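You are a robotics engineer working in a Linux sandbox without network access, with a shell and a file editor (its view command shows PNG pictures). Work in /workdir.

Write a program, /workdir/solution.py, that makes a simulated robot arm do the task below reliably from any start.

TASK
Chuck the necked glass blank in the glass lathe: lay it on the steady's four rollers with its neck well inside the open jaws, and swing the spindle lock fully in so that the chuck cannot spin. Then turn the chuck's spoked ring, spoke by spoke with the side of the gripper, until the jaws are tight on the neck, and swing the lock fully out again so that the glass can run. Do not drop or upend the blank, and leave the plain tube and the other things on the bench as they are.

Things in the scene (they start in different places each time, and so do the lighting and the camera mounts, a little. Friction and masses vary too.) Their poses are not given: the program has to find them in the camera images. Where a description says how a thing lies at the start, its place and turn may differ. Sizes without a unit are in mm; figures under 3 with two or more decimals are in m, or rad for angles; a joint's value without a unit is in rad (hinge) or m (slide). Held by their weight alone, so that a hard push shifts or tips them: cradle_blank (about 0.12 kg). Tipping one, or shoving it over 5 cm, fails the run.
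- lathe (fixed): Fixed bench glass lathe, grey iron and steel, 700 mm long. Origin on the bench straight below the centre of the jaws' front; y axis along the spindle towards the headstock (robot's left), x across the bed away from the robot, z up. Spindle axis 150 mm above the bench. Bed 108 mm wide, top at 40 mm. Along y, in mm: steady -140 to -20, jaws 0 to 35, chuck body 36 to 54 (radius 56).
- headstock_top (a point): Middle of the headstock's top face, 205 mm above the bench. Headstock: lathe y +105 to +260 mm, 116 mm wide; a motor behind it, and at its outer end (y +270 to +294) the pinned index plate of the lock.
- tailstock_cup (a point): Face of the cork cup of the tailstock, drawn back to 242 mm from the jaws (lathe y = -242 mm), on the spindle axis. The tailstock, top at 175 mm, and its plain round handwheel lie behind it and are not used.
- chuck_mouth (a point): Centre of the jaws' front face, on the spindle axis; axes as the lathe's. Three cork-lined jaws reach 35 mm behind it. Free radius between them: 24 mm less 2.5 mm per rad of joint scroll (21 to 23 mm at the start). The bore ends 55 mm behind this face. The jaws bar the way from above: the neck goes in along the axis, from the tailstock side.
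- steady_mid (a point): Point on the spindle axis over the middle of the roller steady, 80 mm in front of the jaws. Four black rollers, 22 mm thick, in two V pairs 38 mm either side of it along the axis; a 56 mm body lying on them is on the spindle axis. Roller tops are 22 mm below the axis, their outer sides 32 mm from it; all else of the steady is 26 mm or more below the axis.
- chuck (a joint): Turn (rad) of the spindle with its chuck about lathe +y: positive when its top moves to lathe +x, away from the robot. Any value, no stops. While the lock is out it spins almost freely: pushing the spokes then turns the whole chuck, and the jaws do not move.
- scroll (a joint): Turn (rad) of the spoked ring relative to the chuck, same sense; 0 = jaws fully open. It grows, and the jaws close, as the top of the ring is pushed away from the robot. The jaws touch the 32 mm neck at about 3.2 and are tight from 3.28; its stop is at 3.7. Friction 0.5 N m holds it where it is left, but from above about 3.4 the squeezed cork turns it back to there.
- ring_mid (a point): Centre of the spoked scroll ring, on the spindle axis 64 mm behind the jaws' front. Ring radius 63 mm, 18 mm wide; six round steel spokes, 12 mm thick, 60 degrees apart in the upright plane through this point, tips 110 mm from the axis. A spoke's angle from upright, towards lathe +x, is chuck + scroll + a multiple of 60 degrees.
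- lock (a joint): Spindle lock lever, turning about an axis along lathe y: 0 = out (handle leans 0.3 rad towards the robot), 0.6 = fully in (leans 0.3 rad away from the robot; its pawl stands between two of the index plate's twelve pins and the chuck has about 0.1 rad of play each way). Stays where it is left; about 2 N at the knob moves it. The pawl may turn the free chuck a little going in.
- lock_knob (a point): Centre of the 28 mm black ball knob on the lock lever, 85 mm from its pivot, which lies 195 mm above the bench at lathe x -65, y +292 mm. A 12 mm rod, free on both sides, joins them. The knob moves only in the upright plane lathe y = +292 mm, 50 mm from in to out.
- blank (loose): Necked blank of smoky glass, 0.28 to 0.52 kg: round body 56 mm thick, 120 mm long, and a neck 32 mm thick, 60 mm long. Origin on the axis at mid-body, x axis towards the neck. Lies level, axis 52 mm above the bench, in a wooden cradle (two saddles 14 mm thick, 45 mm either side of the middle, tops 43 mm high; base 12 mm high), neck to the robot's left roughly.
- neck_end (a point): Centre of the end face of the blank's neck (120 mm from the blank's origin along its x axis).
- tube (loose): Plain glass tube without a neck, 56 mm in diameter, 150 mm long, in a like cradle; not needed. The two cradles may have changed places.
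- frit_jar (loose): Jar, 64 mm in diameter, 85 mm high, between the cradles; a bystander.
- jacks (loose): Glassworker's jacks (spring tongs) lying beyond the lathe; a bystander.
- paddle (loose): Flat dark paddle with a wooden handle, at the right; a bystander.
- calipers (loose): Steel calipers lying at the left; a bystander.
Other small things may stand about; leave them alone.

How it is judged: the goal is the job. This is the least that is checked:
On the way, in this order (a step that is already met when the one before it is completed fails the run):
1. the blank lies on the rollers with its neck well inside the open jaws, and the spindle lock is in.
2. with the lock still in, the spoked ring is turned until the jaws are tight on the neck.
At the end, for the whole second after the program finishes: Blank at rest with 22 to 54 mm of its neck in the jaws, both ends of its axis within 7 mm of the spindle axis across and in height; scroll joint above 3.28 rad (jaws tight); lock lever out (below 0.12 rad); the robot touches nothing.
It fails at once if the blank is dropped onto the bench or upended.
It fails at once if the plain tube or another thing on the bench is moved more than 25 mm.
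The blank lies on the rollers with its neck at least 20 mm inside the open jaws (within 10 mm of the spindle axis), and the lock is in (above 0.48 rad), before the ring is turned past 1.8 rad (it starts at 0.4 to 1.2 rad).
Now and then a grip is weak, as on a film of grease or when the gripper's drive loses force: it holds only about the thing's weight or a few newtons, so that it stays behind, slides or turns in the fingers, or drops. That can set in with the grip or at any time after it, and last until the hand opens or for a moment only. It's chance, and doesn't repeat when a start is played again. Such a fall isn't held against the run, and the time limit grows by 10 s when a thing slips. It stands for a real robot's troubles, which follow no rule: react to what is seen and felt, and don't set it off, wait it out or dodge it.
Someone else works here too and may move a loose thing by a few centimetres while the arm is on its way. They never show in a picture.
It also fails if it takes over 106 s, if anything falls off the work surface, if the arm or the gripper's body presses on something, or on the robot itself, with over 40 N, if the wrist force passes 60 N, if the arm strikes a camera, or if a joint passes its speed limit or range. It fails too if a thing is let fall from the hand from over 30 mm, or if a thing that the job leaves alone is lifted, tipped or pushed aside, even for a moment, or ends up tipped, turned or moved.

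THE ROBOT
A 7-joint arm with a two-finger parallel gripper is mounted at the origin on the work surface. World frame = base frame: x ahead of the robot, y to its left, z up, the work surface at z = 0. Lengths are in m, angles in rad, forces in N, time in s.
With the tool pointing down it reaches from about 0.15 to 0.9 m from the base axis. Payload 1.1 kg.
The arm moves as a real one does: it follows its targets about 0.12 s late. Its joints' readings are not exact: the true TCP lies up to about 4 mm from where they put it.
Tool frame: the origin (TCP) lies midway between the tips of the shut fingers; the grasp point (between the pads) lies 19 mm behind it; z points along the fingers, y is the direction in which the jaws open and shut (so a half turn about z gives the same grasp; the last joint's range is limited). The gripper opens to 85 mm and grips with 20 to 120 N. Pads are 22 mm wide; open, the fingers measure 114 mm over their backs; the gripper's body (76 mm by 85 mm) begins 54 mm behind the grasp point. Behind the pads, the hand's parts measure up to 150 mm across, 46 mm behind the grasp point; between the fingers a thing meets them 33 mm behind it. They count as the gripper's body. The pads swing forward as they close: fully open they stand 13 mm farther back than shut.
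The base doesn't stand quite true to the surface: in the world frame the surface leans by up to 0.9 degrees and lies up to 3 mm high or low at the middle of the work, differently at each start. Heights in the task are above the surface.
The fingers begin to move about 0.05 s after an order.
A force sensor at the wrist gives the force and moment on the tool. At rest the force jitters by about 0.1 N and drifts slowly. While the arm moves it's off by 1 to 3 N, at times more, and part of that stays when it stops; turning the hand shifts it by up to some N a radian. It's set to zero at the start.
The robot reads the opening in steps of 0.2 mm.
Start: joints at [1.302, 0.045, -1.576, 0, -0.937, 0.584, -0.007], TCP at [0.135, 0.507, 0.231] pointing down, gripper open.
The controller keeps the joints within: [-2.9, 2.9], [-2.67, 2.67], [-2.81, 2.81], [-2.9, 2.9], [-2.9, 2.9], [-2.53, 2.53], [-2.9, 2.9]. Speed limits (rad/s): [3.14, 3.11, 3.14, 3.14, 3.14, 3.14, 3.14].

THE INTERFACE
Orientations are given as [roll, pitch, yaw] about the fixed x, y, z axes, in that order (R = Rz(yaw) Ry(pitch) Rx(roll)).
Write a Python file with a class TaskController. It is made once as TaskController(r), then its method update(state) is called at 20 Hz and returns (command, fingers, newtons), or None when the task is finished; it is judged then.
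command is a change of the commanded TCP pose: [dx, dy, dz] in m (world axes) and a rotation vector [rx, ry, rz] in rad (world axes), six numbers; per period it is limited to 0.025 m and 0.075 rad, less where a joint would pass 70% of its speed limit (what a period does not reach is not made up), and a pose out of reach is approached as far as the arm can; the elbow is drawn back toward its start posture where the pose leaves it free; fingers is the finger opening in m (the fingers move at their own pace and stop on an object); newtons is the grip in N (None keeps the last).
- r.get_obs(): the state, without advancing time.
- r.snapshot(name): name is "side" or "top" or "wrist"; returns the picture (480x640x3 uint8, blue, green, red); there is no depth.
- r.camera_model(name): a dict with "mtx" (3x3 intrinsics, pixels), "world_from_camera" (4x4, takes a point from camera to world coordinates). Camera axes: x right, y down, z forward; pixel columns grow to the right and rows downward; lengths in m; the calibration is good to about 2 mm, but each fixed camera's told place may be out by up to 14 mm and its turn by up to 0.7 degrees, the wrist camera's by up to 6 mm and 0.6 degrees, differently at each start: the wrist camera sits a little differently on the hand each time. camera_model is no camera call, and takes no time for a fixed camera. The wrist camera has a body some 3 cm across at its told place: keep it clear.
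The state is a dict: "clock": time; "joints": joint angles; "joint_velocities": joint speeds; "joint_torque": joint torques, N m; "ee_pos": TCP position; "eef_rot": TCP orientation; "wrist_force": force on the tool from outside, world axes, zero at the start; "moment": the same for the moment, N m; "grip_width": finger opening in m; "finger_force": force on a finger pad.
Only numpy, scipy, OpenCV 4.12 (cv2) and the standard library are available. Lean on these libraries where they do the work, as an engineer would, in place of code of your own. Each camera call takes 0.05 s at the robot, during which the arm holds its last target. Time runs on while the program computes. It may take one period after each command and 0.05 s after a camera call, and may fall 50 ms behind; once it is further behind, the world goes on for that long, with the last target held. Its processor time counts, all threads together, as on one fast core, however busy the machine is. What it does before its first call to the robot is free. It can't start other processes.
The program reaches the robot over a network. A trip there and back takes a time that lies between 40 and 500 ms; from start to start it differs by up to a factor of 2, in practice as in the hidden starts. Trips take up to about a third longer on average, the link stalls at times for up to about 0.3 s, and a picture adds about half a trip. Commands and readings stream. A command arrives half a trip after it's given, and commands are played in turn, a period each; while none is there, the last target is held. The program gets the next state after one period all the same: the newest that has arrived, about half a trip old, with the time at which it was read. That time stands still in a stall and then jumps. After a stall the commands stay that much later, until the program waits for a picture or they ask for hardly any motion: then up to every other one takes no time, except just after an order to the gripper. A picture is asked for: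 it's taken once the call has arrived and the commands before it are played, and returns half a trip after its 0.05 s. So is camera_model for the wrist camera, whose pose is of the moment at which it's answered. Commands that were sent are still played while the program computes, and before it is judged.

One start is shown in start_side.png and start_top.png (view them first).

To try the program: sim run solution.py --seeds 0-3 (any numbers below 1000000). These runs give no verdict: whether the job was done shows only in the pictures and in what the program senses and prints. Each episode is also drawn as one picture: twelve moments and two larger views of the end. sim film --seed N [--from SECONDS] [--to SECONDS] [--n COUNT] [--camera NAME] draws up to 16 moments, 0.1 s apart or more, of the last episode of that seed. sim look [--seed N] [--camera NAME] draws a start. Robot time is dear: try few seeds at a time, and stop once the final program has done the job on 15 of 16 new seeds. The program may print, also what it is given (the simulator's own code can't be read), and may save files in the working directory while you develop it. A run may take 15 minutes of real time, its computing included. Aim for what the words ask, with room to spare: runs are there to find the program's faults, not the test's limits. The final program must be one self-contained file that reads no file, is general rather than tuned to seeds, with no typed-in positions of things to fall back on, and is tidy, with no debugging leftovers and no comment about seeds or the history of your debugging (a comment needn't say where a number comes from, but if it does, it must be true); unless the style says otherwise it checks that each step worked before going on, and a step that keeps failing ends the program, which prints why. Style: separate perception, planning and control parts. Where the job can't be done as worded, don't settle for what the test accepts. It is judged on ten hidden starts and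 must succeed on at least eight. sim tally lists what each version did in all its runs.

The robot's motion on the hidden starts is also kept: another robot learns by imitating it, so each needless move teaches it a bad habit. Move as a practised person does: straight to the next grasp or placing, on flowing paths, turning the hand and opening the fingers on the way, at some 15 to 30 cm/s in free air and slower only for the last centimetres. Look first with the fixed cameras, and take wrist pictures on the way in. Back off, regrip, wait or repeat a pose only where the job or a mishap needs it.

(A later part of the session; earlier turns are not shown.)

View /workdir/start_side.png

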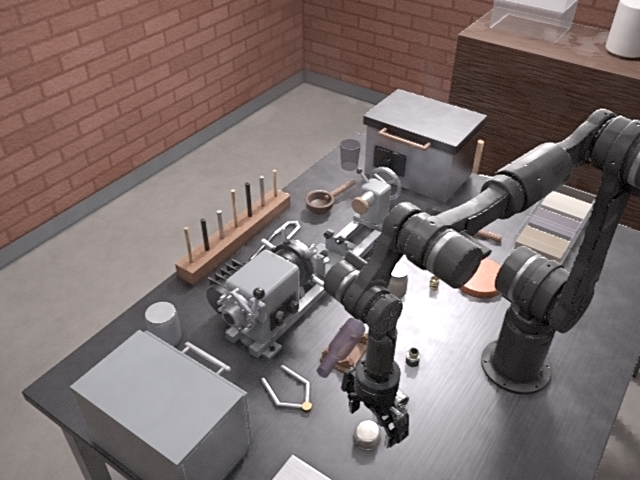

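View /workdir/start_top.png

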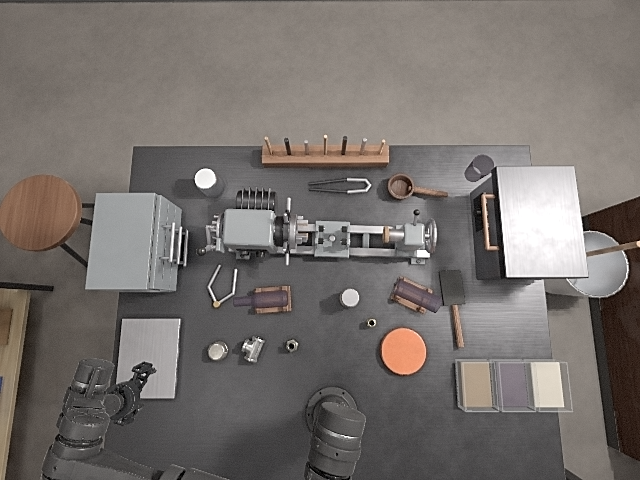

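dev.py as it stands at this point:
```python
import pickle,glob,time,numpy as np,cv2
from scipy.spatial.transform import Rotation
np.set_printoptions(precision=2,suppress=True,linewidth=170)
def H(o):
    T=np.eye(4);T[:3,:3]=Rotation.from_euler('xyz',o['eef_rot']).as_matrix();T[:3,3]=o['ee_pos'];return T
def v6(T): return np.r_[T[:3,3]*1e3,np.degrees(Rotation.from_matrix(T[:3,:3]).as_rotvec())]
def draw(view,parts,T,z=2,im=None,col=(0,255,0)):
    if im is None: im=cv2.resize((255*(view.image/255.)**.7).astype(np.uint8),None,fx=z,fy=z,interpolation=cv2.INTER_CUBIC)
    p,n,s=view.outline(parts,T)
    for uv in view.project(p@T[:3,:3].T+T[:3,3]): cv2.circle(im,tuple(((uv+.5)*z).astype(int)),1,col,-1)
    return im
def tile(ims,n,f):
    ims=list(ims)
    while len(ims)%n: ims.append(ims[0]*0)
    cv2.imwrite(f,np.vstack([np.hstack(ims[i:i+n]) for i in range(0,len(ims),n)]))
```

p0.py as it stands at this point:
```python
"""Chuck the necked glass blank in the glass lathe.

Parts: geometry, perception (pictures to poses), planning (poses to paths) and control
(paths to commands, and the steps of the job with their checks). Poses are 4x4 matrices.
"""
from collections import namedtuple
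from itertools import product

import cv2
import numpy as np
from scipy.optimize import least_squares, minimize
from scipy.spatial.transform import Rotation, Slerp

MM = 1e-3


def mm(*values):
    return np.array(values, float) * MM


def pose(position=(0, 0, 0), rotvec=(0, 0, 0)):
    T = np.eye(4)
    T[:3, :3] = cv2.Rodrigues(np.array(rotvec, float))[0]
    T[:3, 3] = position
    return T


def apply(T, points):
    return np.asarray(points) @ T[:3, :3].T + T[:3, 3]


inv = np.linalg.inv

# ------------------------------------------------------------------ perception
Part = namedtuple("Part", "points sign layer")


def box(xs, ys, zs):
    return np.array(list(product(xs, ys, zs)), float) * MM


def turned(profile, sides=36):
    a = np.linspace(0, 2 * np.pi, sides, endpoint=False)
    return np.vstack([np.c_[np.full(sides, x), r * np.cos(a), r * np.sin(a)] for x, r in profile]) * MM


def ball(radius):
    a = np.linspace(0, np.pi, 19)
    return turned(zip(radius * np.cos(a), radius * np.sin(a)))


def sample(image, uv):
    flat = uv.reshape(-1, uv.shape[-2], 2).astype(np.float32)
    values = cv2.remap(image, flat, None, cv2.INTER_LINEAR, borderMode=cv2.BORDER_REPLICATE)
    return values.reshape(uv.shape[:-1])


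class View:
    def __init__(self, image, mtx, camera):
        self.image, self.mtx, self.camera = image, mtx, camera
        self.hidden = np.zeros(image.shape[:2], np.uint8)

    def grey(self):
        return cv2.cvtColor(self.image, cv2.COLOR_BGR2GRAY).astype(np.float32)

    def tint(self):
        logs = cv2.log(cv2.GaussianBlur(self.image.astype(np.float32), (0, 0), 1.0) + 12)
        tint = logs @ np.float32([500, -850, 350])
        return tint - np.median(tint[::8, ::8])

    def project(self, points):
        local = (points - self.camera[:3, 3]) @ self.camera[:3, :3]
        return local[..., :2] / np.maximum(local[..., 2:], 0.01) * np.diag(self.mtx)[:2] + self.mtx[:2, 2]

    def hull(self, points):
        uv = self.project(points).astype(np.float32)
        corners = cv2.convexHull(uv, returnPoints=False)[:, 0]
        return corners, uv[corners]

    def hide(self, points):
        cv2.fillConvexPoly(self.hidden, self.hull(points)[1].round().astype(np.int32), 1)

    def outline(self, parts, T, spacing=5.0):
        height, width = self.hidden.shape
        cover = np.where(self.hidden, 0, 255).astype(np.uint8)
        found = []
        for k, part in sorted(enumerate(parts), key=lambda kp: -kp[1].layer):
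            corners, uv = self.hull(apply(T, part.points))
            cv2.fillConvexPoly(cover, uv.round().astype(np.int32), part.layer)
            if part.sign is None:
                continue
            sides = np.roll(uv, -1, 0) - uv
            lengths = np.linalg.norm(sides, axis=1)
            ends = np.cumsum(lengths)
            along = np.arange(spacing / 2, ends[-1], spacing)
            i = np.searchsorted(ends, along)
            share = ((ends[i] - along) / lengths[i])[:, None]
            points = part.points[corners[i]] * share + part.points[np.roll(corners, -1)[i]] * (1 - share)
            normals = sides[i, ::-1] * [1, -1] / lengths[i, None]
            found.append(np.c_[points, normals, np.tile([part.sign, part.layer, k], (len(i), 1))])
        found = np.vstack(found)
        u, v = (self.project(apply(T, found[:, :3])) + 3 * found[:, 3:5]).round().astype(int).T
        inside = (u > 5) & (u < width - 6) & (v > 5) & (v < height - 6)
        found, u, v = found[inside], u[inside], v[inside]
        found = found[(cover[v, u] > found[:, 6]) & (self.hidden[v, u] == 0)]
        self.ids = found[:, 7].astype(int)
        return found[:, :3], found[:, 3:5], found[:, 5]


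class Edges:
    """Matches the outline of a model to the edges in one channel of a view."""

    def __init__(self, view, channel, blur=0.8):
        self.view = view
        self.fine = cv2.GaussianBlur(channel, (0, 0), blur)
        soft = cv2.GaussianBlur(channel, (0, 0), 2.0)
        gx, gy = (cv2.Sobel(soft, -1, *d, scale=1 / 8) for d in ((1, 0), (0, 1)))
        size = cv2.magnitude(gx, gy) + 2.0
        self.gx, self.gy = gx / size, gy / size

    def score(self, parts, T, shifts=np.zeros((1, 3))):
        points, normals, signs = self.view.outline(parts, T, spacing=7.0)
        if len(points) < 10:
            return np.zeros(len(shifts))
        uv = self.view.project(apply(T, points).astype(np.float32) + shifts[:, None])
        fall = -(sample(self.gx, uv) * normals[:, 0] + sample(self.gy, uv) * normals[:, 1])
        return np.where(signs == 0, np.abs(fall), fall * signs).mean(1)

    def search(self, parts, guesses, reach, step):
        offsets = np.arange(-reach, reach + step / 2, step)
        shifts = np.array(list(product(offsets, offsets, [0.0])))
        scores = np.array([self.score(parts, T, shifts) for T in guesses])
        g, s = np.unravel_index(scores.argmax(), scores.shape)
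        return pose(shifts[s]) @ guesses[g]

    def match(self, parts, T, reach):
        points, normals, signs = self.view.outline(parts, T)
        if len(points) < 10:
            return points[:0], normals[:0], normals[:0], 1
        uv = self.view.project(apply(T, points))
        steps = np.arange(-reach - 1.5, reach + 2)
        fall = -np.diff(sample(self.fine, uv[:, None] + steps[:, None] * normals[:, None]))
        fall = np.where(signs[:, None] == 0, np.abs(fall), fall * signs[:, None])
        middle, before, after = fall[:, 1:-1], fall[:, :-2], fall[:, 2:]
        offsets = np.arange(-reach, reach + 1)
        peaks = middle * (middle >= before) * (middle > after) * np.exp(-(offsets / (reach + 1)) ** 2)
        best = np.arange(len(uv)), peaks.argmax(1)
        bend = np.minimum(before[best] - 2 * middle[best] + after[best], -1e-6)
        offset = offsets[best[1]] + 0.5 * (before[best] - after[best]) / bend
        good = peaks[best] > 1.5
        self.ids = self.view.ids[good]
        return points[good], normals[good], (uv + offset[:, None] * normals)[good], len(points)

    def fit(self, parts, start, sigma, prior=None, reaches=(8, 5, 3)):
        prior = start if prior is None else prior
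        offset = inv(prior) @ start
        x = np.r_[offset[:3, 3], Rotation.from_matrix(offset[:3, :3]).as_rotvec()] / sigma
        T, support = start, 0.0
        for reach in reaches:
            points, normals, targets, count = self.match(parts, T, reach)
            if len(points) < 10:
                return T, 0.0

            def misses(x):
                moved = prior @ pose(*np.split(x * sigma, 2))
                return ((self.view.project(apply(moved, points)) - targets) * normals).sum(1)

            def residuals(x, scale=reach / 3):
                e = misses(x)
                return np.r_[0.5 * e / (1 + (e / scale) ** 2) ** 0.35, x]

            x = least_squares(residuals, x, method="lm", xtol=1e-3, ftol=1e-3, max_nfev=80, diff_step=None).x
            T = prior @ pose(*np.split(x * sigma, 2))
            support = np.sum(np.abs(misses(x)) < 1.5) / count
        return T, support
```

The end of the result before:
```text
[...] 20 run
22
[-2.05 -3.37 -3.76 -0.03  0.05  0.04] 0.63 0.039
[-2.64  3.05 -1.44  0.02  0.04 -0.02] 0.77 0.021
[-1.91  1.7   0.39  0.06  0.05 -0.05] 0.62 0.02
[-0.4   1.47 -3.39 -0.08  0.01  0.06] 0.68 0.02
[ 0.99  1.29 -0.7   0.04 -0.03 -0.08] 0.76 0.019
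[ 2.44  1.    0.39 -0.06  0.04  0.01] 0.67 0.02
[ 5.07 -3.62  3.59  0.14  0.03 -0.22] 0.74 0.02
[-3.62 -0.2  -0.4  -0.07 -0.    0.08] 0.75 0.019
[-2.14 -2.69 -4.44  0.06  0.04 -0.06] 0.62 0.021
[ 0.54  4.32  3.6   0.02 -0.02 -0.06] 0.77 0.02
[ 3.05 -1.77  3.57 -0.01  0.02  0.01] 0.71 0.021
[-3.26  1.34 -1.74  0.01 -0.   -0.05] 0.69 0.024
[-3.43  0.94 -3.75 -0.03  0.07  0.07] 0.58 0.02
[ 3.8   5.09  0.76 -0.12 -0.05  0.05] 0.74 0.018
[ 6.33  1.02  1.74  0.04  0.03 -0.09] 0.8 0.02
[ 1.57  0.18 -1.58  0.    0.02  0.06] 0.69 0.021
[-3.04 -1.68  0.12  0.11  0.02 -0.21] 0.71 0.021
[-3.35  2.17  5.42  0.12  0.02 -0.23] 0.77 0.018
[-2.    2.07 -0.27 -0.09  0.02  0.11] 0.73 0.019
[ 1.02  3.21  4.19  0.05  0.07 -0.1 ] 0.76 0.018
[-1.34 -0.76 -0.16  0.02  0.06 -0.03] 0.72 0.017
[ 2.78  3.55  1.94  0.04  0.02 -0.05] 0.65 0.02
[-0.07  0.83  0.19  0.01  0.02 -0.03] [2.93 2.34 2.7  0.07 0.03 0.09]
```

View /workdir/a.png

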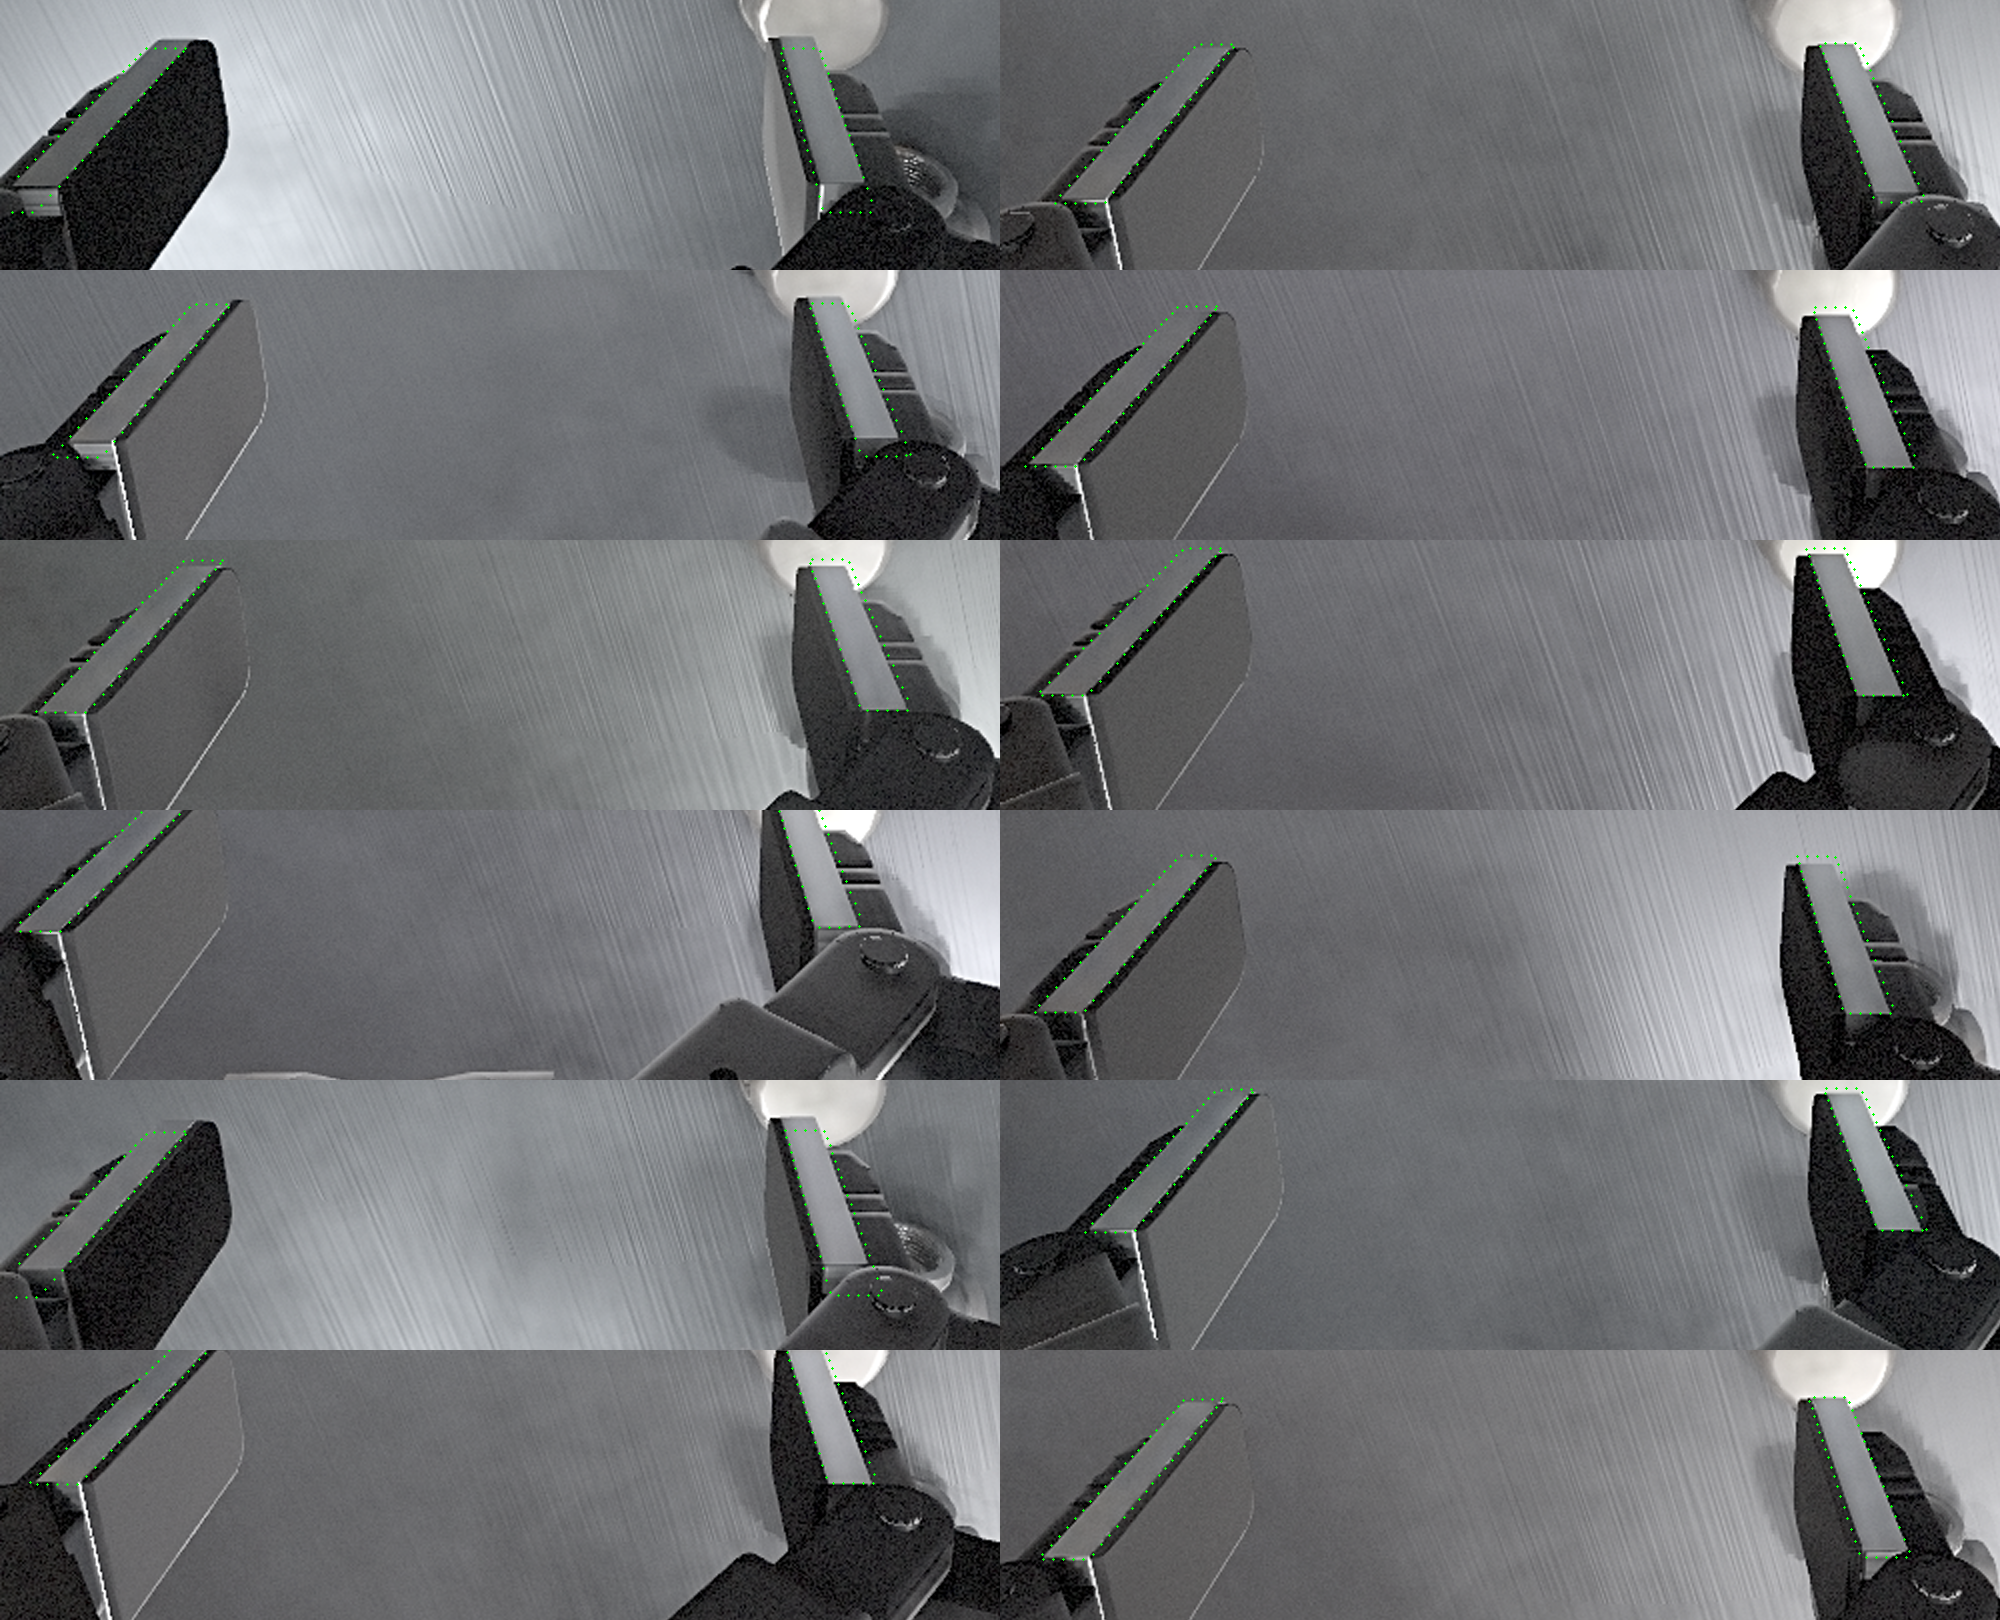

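```bash
cd /workdir; sed -i 's/(cover\[v, u\] > found\[:, 6\])/(cover[v, u] >= found[:, 6])/' p0.py; cat > t4.py <<'E'
from p0 import *
from dev import *
G=[pickle.load(open(f,'rb')) for f in sorted(glob.glob('data/g_*'))]
X=inv(H(G[0]['obs']))@G[0]['wrist_m']['world_from_camera'];K=G[0]['wrist_m']['mtx']
def pads(y0,y1,z0,z1,yi,xf,zt,xn):
    P=[]
    for s in(-1,1):
        strip=box([xn],[s*y0,s*y1],[z0,z1])
        P+=[Part(strip,1,1),Part(strip,0,1),Part(np.vstack([box([xn,xf],[s*yi],[z0,z1]),box([xn-2,xf+2],[s*yi],[zt])]),0,1)]
    return P
E=[Edges(v,v.grey()) for v in [View(g['wrist'],K,X) for g in G]]
d=np.array([44.4,50.,-17,-51.5,43,-11,-14.5,11])
def fit(e,P):
    T=e.search(P,[pose((0,0,z)) for z in mm(-4.5,-1.5,1.5,4.5)],7*MM,.7*MM)
    return e.fit(P,T,np.r_[mm(4,4,4),[.005]*3],prior=np.eye(4),reaches=(4,3,2))
def sc(d,Ts):
    P=pads(*d);t=0
    for e,T in zip(E,Ts):
        p,n,s=e.view.outline(P,T,2.); uv=e.view.project(apply(T,p)); f=sample(e.fine,uv-.5*n)-sample(e.fine,uv+.5*n); f=np.where(s==0,abs(f),f*s); t+=np.mean(f/(abs(f)+10))
    return t/len(E)
for it in range(5):
    R=[fit(e,pads(*d)) for e in E]; Ts=[r[0] for r in R]
    for k in range(7):
        c=d[k]+np.arange(-1.5,1.6,.15); d[k]=c[np.argmax([sc(np.r_[d[:k],x,d[k+1:]],Ts) for x in c])]
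    o=np.array([v6(T) for T in Ts]); print(d,sc(d,Ts),o.mean(0),o.std(0),np.array([r[1] for r in R]))
print(o)
tile([draw(e.view,pads(*d),T)[600:960,:1000] for e,T in zip(E,Ts)][:10],2,'a.png')
E
python3 t4.py
```

View /workdir/a.png

```text
[ 44.55  49.85 -17.3  -51.5   42.85 -10.1  -14.35  11.  ] 0.5326091495180185 [ 0.02  0.78  0.4   0.05  0.02 -0.02] [2.87 2.36 2.27 0.14 0.07 0.17] [0.8  0.92 0.79 0.81 0.91 0.86 0.82 0.92 0.85 0.86 0.82 0.92 0.9  0.89 0.8  0.83 0.84 0.92 0.93 0.89 0.79 0.9 ]
[ 44.55  49.85 -18.65 -51.5   42.85 -10.25 -14.2   11.  ] 0.5395514639039616 [-0.01  0.81  0.31 -0.    0.01  0.03] [2.85 2.33 2.38 0.14 0.07 0.15] [0.77 0.92 0.81 0.87 0.92 0.78 0.83 0.93 0.85 0.87 0.89 0.93 0.9  0.91 0.91 0.88 0.86 0.91 0.92 0.89 0.82 0.89]
[ 44.55  49.85 -20.15 -51.5   42.85 -10.25 -13.9   11.  ] 0.5406823752453142 [-0.    0.82  0.29 -0.01  0.01  0.04] [2.86 2.33 2.38 0.14 0.06 0.13] [0.81 0.86 0.8  0.86 0.89 0.78 0.82 0.9  0.85 0.84 0.87 0.9  0.9  0.88 0.89 0.87 0.84 0.88 0.92 0.86 0.81 0.89]
[ 44.55  49.85 -21.5  -51.5   42.85 -10.25 -13.9   11.  ] 0.5371749956088615 [ 0.    0.8   0.26  0.   -0.    0.01] [2.87 2.29 2.4  0.13 0.06 0.12] [0.79 0.89 0.83 0.89 0.87 0.78 0.83 0.93 0.84 0.78 0.84 0.89 0.89 0.8  0.8  0.87 0.82 0.85 0.92 0.87 0.87 0.88]
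[ 44.55  49.85 -22.85 -51.5   42.85 -10.25 -13.9   11.  ] 0.5369603494225855 [-0.    0.8   0.22  0.01 -0.01  0.01] [2.87 2.31 2.19 0.12 0.06 0.11] [0.8  0.86 0.83 0.86 0.88 0.86 0.81 0.9  0.87 0.81 0.73 0.9  0.88 0.82 0.77 0.86 0.83 0.86 0.93 0.86 0.84 0.88]
[[-1.84 -3.15 -2.17  0.03 -0.03  0.02]
 [-2.55  2.86 -1.32  0.23  0.01 -0.03]
 [-1.78  1.59  0.91  0.03  0.06 -0.13]
 [-0.4   1.41 -4.02 -0.16 -0.1   0.11]
 [ 1.01  1.14 -1.54  0.12 -0.14 -0.05]
 [ 2.47  1.03 -0.33 -0.18 -0.04  0.04]
 [ 4.98 -3.7   1.24  0.13 -0.06 -0.12]
 [-3.61 -0.34 -0.92  0.02 -0.02  0.18]
 [-2.12 -2.77 -1.77  0.06  0.04 -0.05]
 [ 0.69  4.33  1.44 -0.12  0.02 -0.07]
 [ 3.1  -1.87  2.17 -0.03 -0.01 -0.14]
 [-2.83  1.51 -2.38  0.08  0.07 -0.02]
 [-2.93  1.02  3.02  0.21  0.02 -0.11]
 [ 3.85  5.02  0.96 -0.15 -0.07  0.12]
 [ 6.28  0.95  1.47  0.02  0.02  0.11]
 [ 1.53  0.15 -1.71 -0.01  0.01  0.29]
 [-3.02 -1.61 -1.51 -0.16 -0.02 -0.05]
 [-3.39  2.09  4.64  0.15  0.   -0.08]
 [-2.01  1.97 -0.91 -0.08 -0.03  0.15]
 [ 0.96  3.14  3.7   0.05  0.05  0.  ]
 [-1.23 -0.67  2.9  -0.13  0.04  0.08]
 [ 2.77  3.46  1.07  0.06 -0.12 -0.06]]
```

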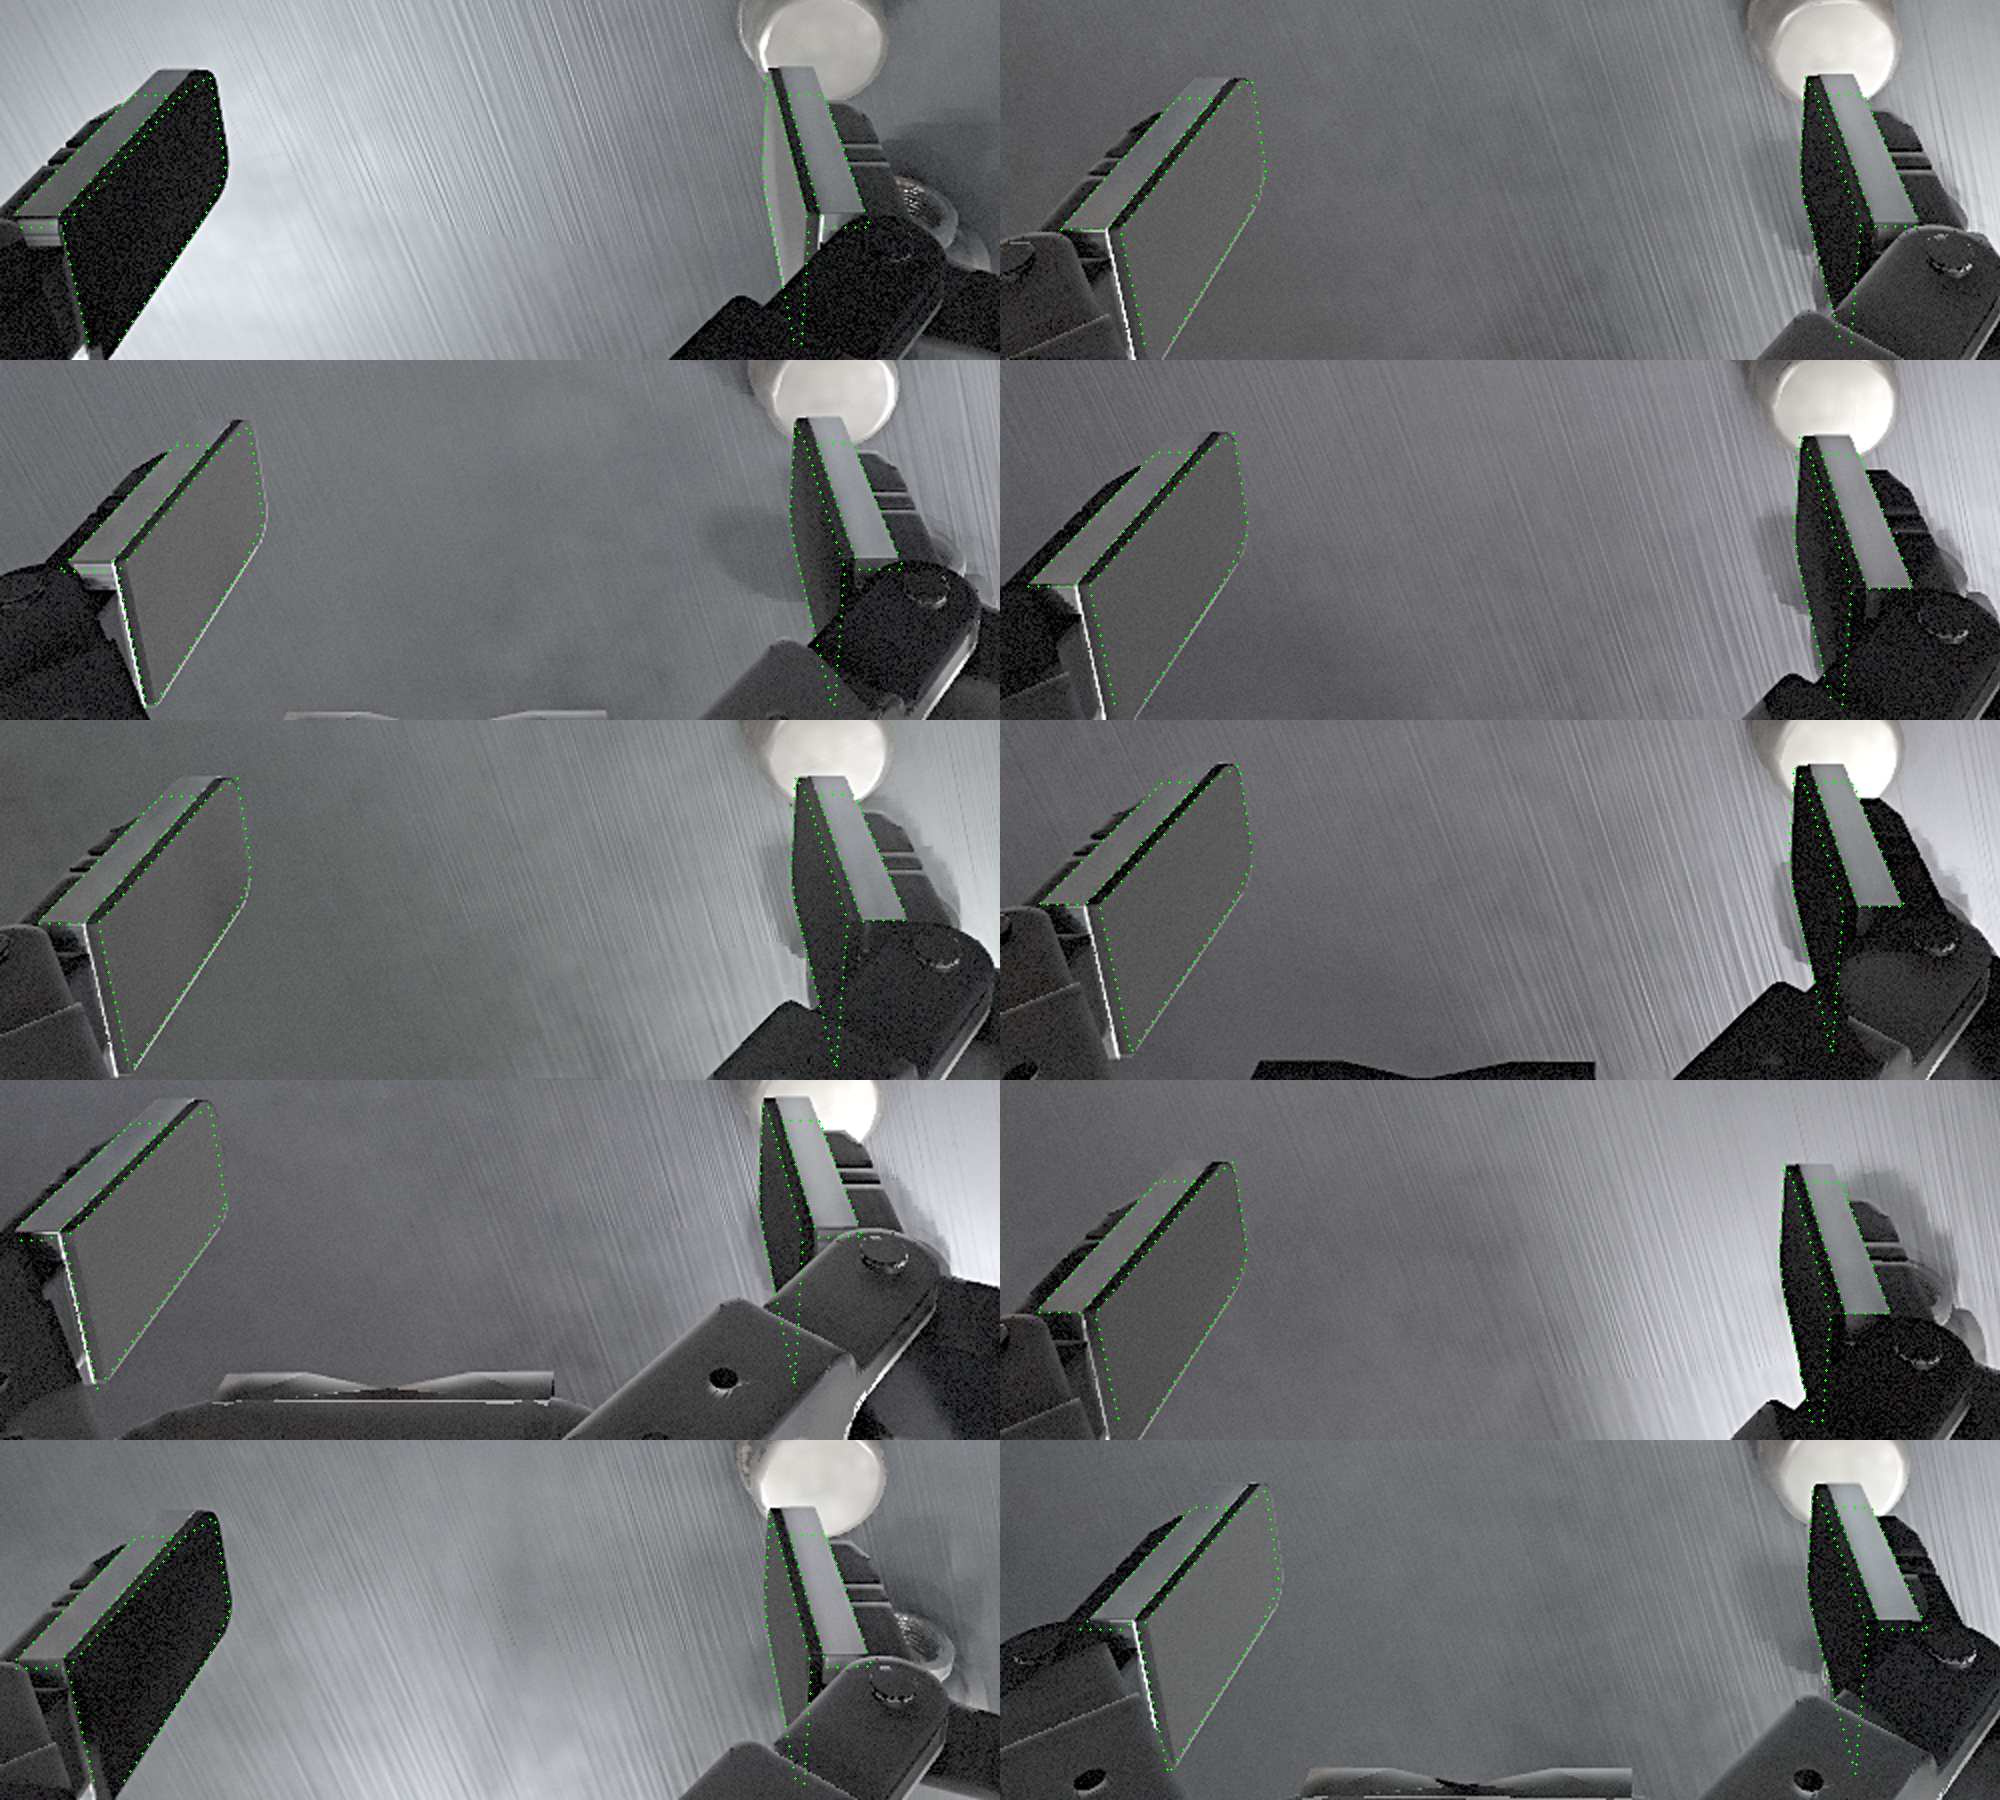

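```bash
cd /workdir; python3 - <<'E'
s=open('t4.py').read()
s=s.replace("def pads(y0,y1,z0,z1,yi,xf,zt,xn):","def pads(y0,y1,z0,z1,yi,xf,zt,xn):")
s=s.replace("[44.4,50.,-17,-51.5,43,-11,-14.5,11]","[44.55,49.85,-16.7,-51.5,42.85,-10.5,-14.,11]")
a=s.index("def fit(");b=s.index("def sc(")
s=s[:a]+'''def fit(e,P):
    U=[p for p in P if p.sign==0];R=[]
    for z in mm(-5,-2.5,0,2.5,5):
        T=e.search(P,[pose((0,0,z))],7*MM,.7*MM)
        R.append(e.fit(U,T,np.r_[mm(4,4,4),[.006]*3],prior=np.eye(4),reaches=(4,2)))
    return max(R,key=lambda r:r[1])
'''+s[b:]
s=s.replace("P=pads(*d);t=0","P=[p for p in pads(*d) if p.sign==0];t=0").replace("range(5)","range(3)").replace("-1.5,1.6,.15","-.6,.61,.1")
open('t4.py','w').write(s)
E
python3 t4.py
```

View /workdir/a.png

```text
[ 44.45  49.85 -16.8  -51.4   42.95 -10.3  -13.9   11.  ] 0.554523074569244 [ 0.    0.84  0.77 -0.01 -0.02  0.04] [2.85 2.32 2.38 0.15 0.05 0.13] [0.91 0.91 0.92 0.88 0.92 0.92 0.88 0.94 0.92 0.91 0.91 0.96 0.94 0.87 0.94 0.91 0.95 0.89 0.94 0.9  0.93 0.91]
[ 44.45  49.85 -17.   -51.4   42.95 -10.3  -13.9   11.  ] 0.5608379347455928 [-0.02  0.83  0.83  0.02 -0.01  0.07] [2.84 2.33 2.38 0.16 0.06 0.17] [0.9  0.92 0.92 0.9  0.95 0.91 0.88 0.95 0.92 0.89 0.88 0.94 0.94 0.89 0.94 0.91 0.96 0.9  0.95 0.92 0.93 0.94]
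[ 44.45  49.85 -17.1  -51.4   42.95 -10.3  -13.9   11.  ] 0.5612712189369117 [-0.    0.82  0.84  0.02 -0.    0.06] [2.84 2.33 2.38 0.16 0.07 0.18] [0.89 0.92 0.92 0.92 0.91 0.9  0.91 0.95 0.92 0.86 0.91 0.93 0.92 0.89 0.94 0.91 0.95 0.91 0.95 0.93 0.92 0.93]
[[-1.78 -3.22 -0.17  0.12 -0.05 -0.08]
 [-2.52  2.8  -1.15  0.29 -0.   -0.1 ]
 [-1.73  1.58  2.7   0.1   0.06 -0.14]
 [-0.43  1.45 -4.06 -0.2  -0.11  0.17]
 [ 0.98  1.14 -1.72  0.19 -0.12  0.06]
 [ 2.49  1.07 -0.41 -0.15 -0.02  0.1 ]
 [ 4.99 -3.69  3.07  0.13 -0.01 -0.12]
 [-3.67 -0.33 -0.95  0.02 -0.02  0.27]
 [-2.01 -2.87 -0.03  0.23  0.06 -0.2 ]
 [ 0.67  4.46  3.12 -0.17 -0.01  0.03]
 [ 3.07 -1.71  3.27 -0.13  0.07  0.09]
 [-2.78  1.43 -2.17  0.12  0.04 -0.21]
 [-2.87  1.01  3.02  0.23  0.1  -0.09]
 [ 3.75  5.25  0.63 -0.3  -0.07  0.42]
 [ 6.19  1.03  2.02  0.05  0.05  0.4 ]
 [ 1.48  0.15 -1.72  0.01 -0.02  0.36]
 [-3.01 -1.56 -0.02 -0.04 -0.03  0.09]
 [-3.37  2.07  4.67  0.2   0.03 -0.1 ]
 [-2.04  1.99 -0.97 -0.08 -0.06  0.19]
 [ 0.95  3.14  3.76  0.06  0.08  0.02]
 [-1.19 -0.57  4.72 -0.22  0.12  0.15]
 [ 2.75  3.51  0.97  0.07 -0.13  0.01]]
```

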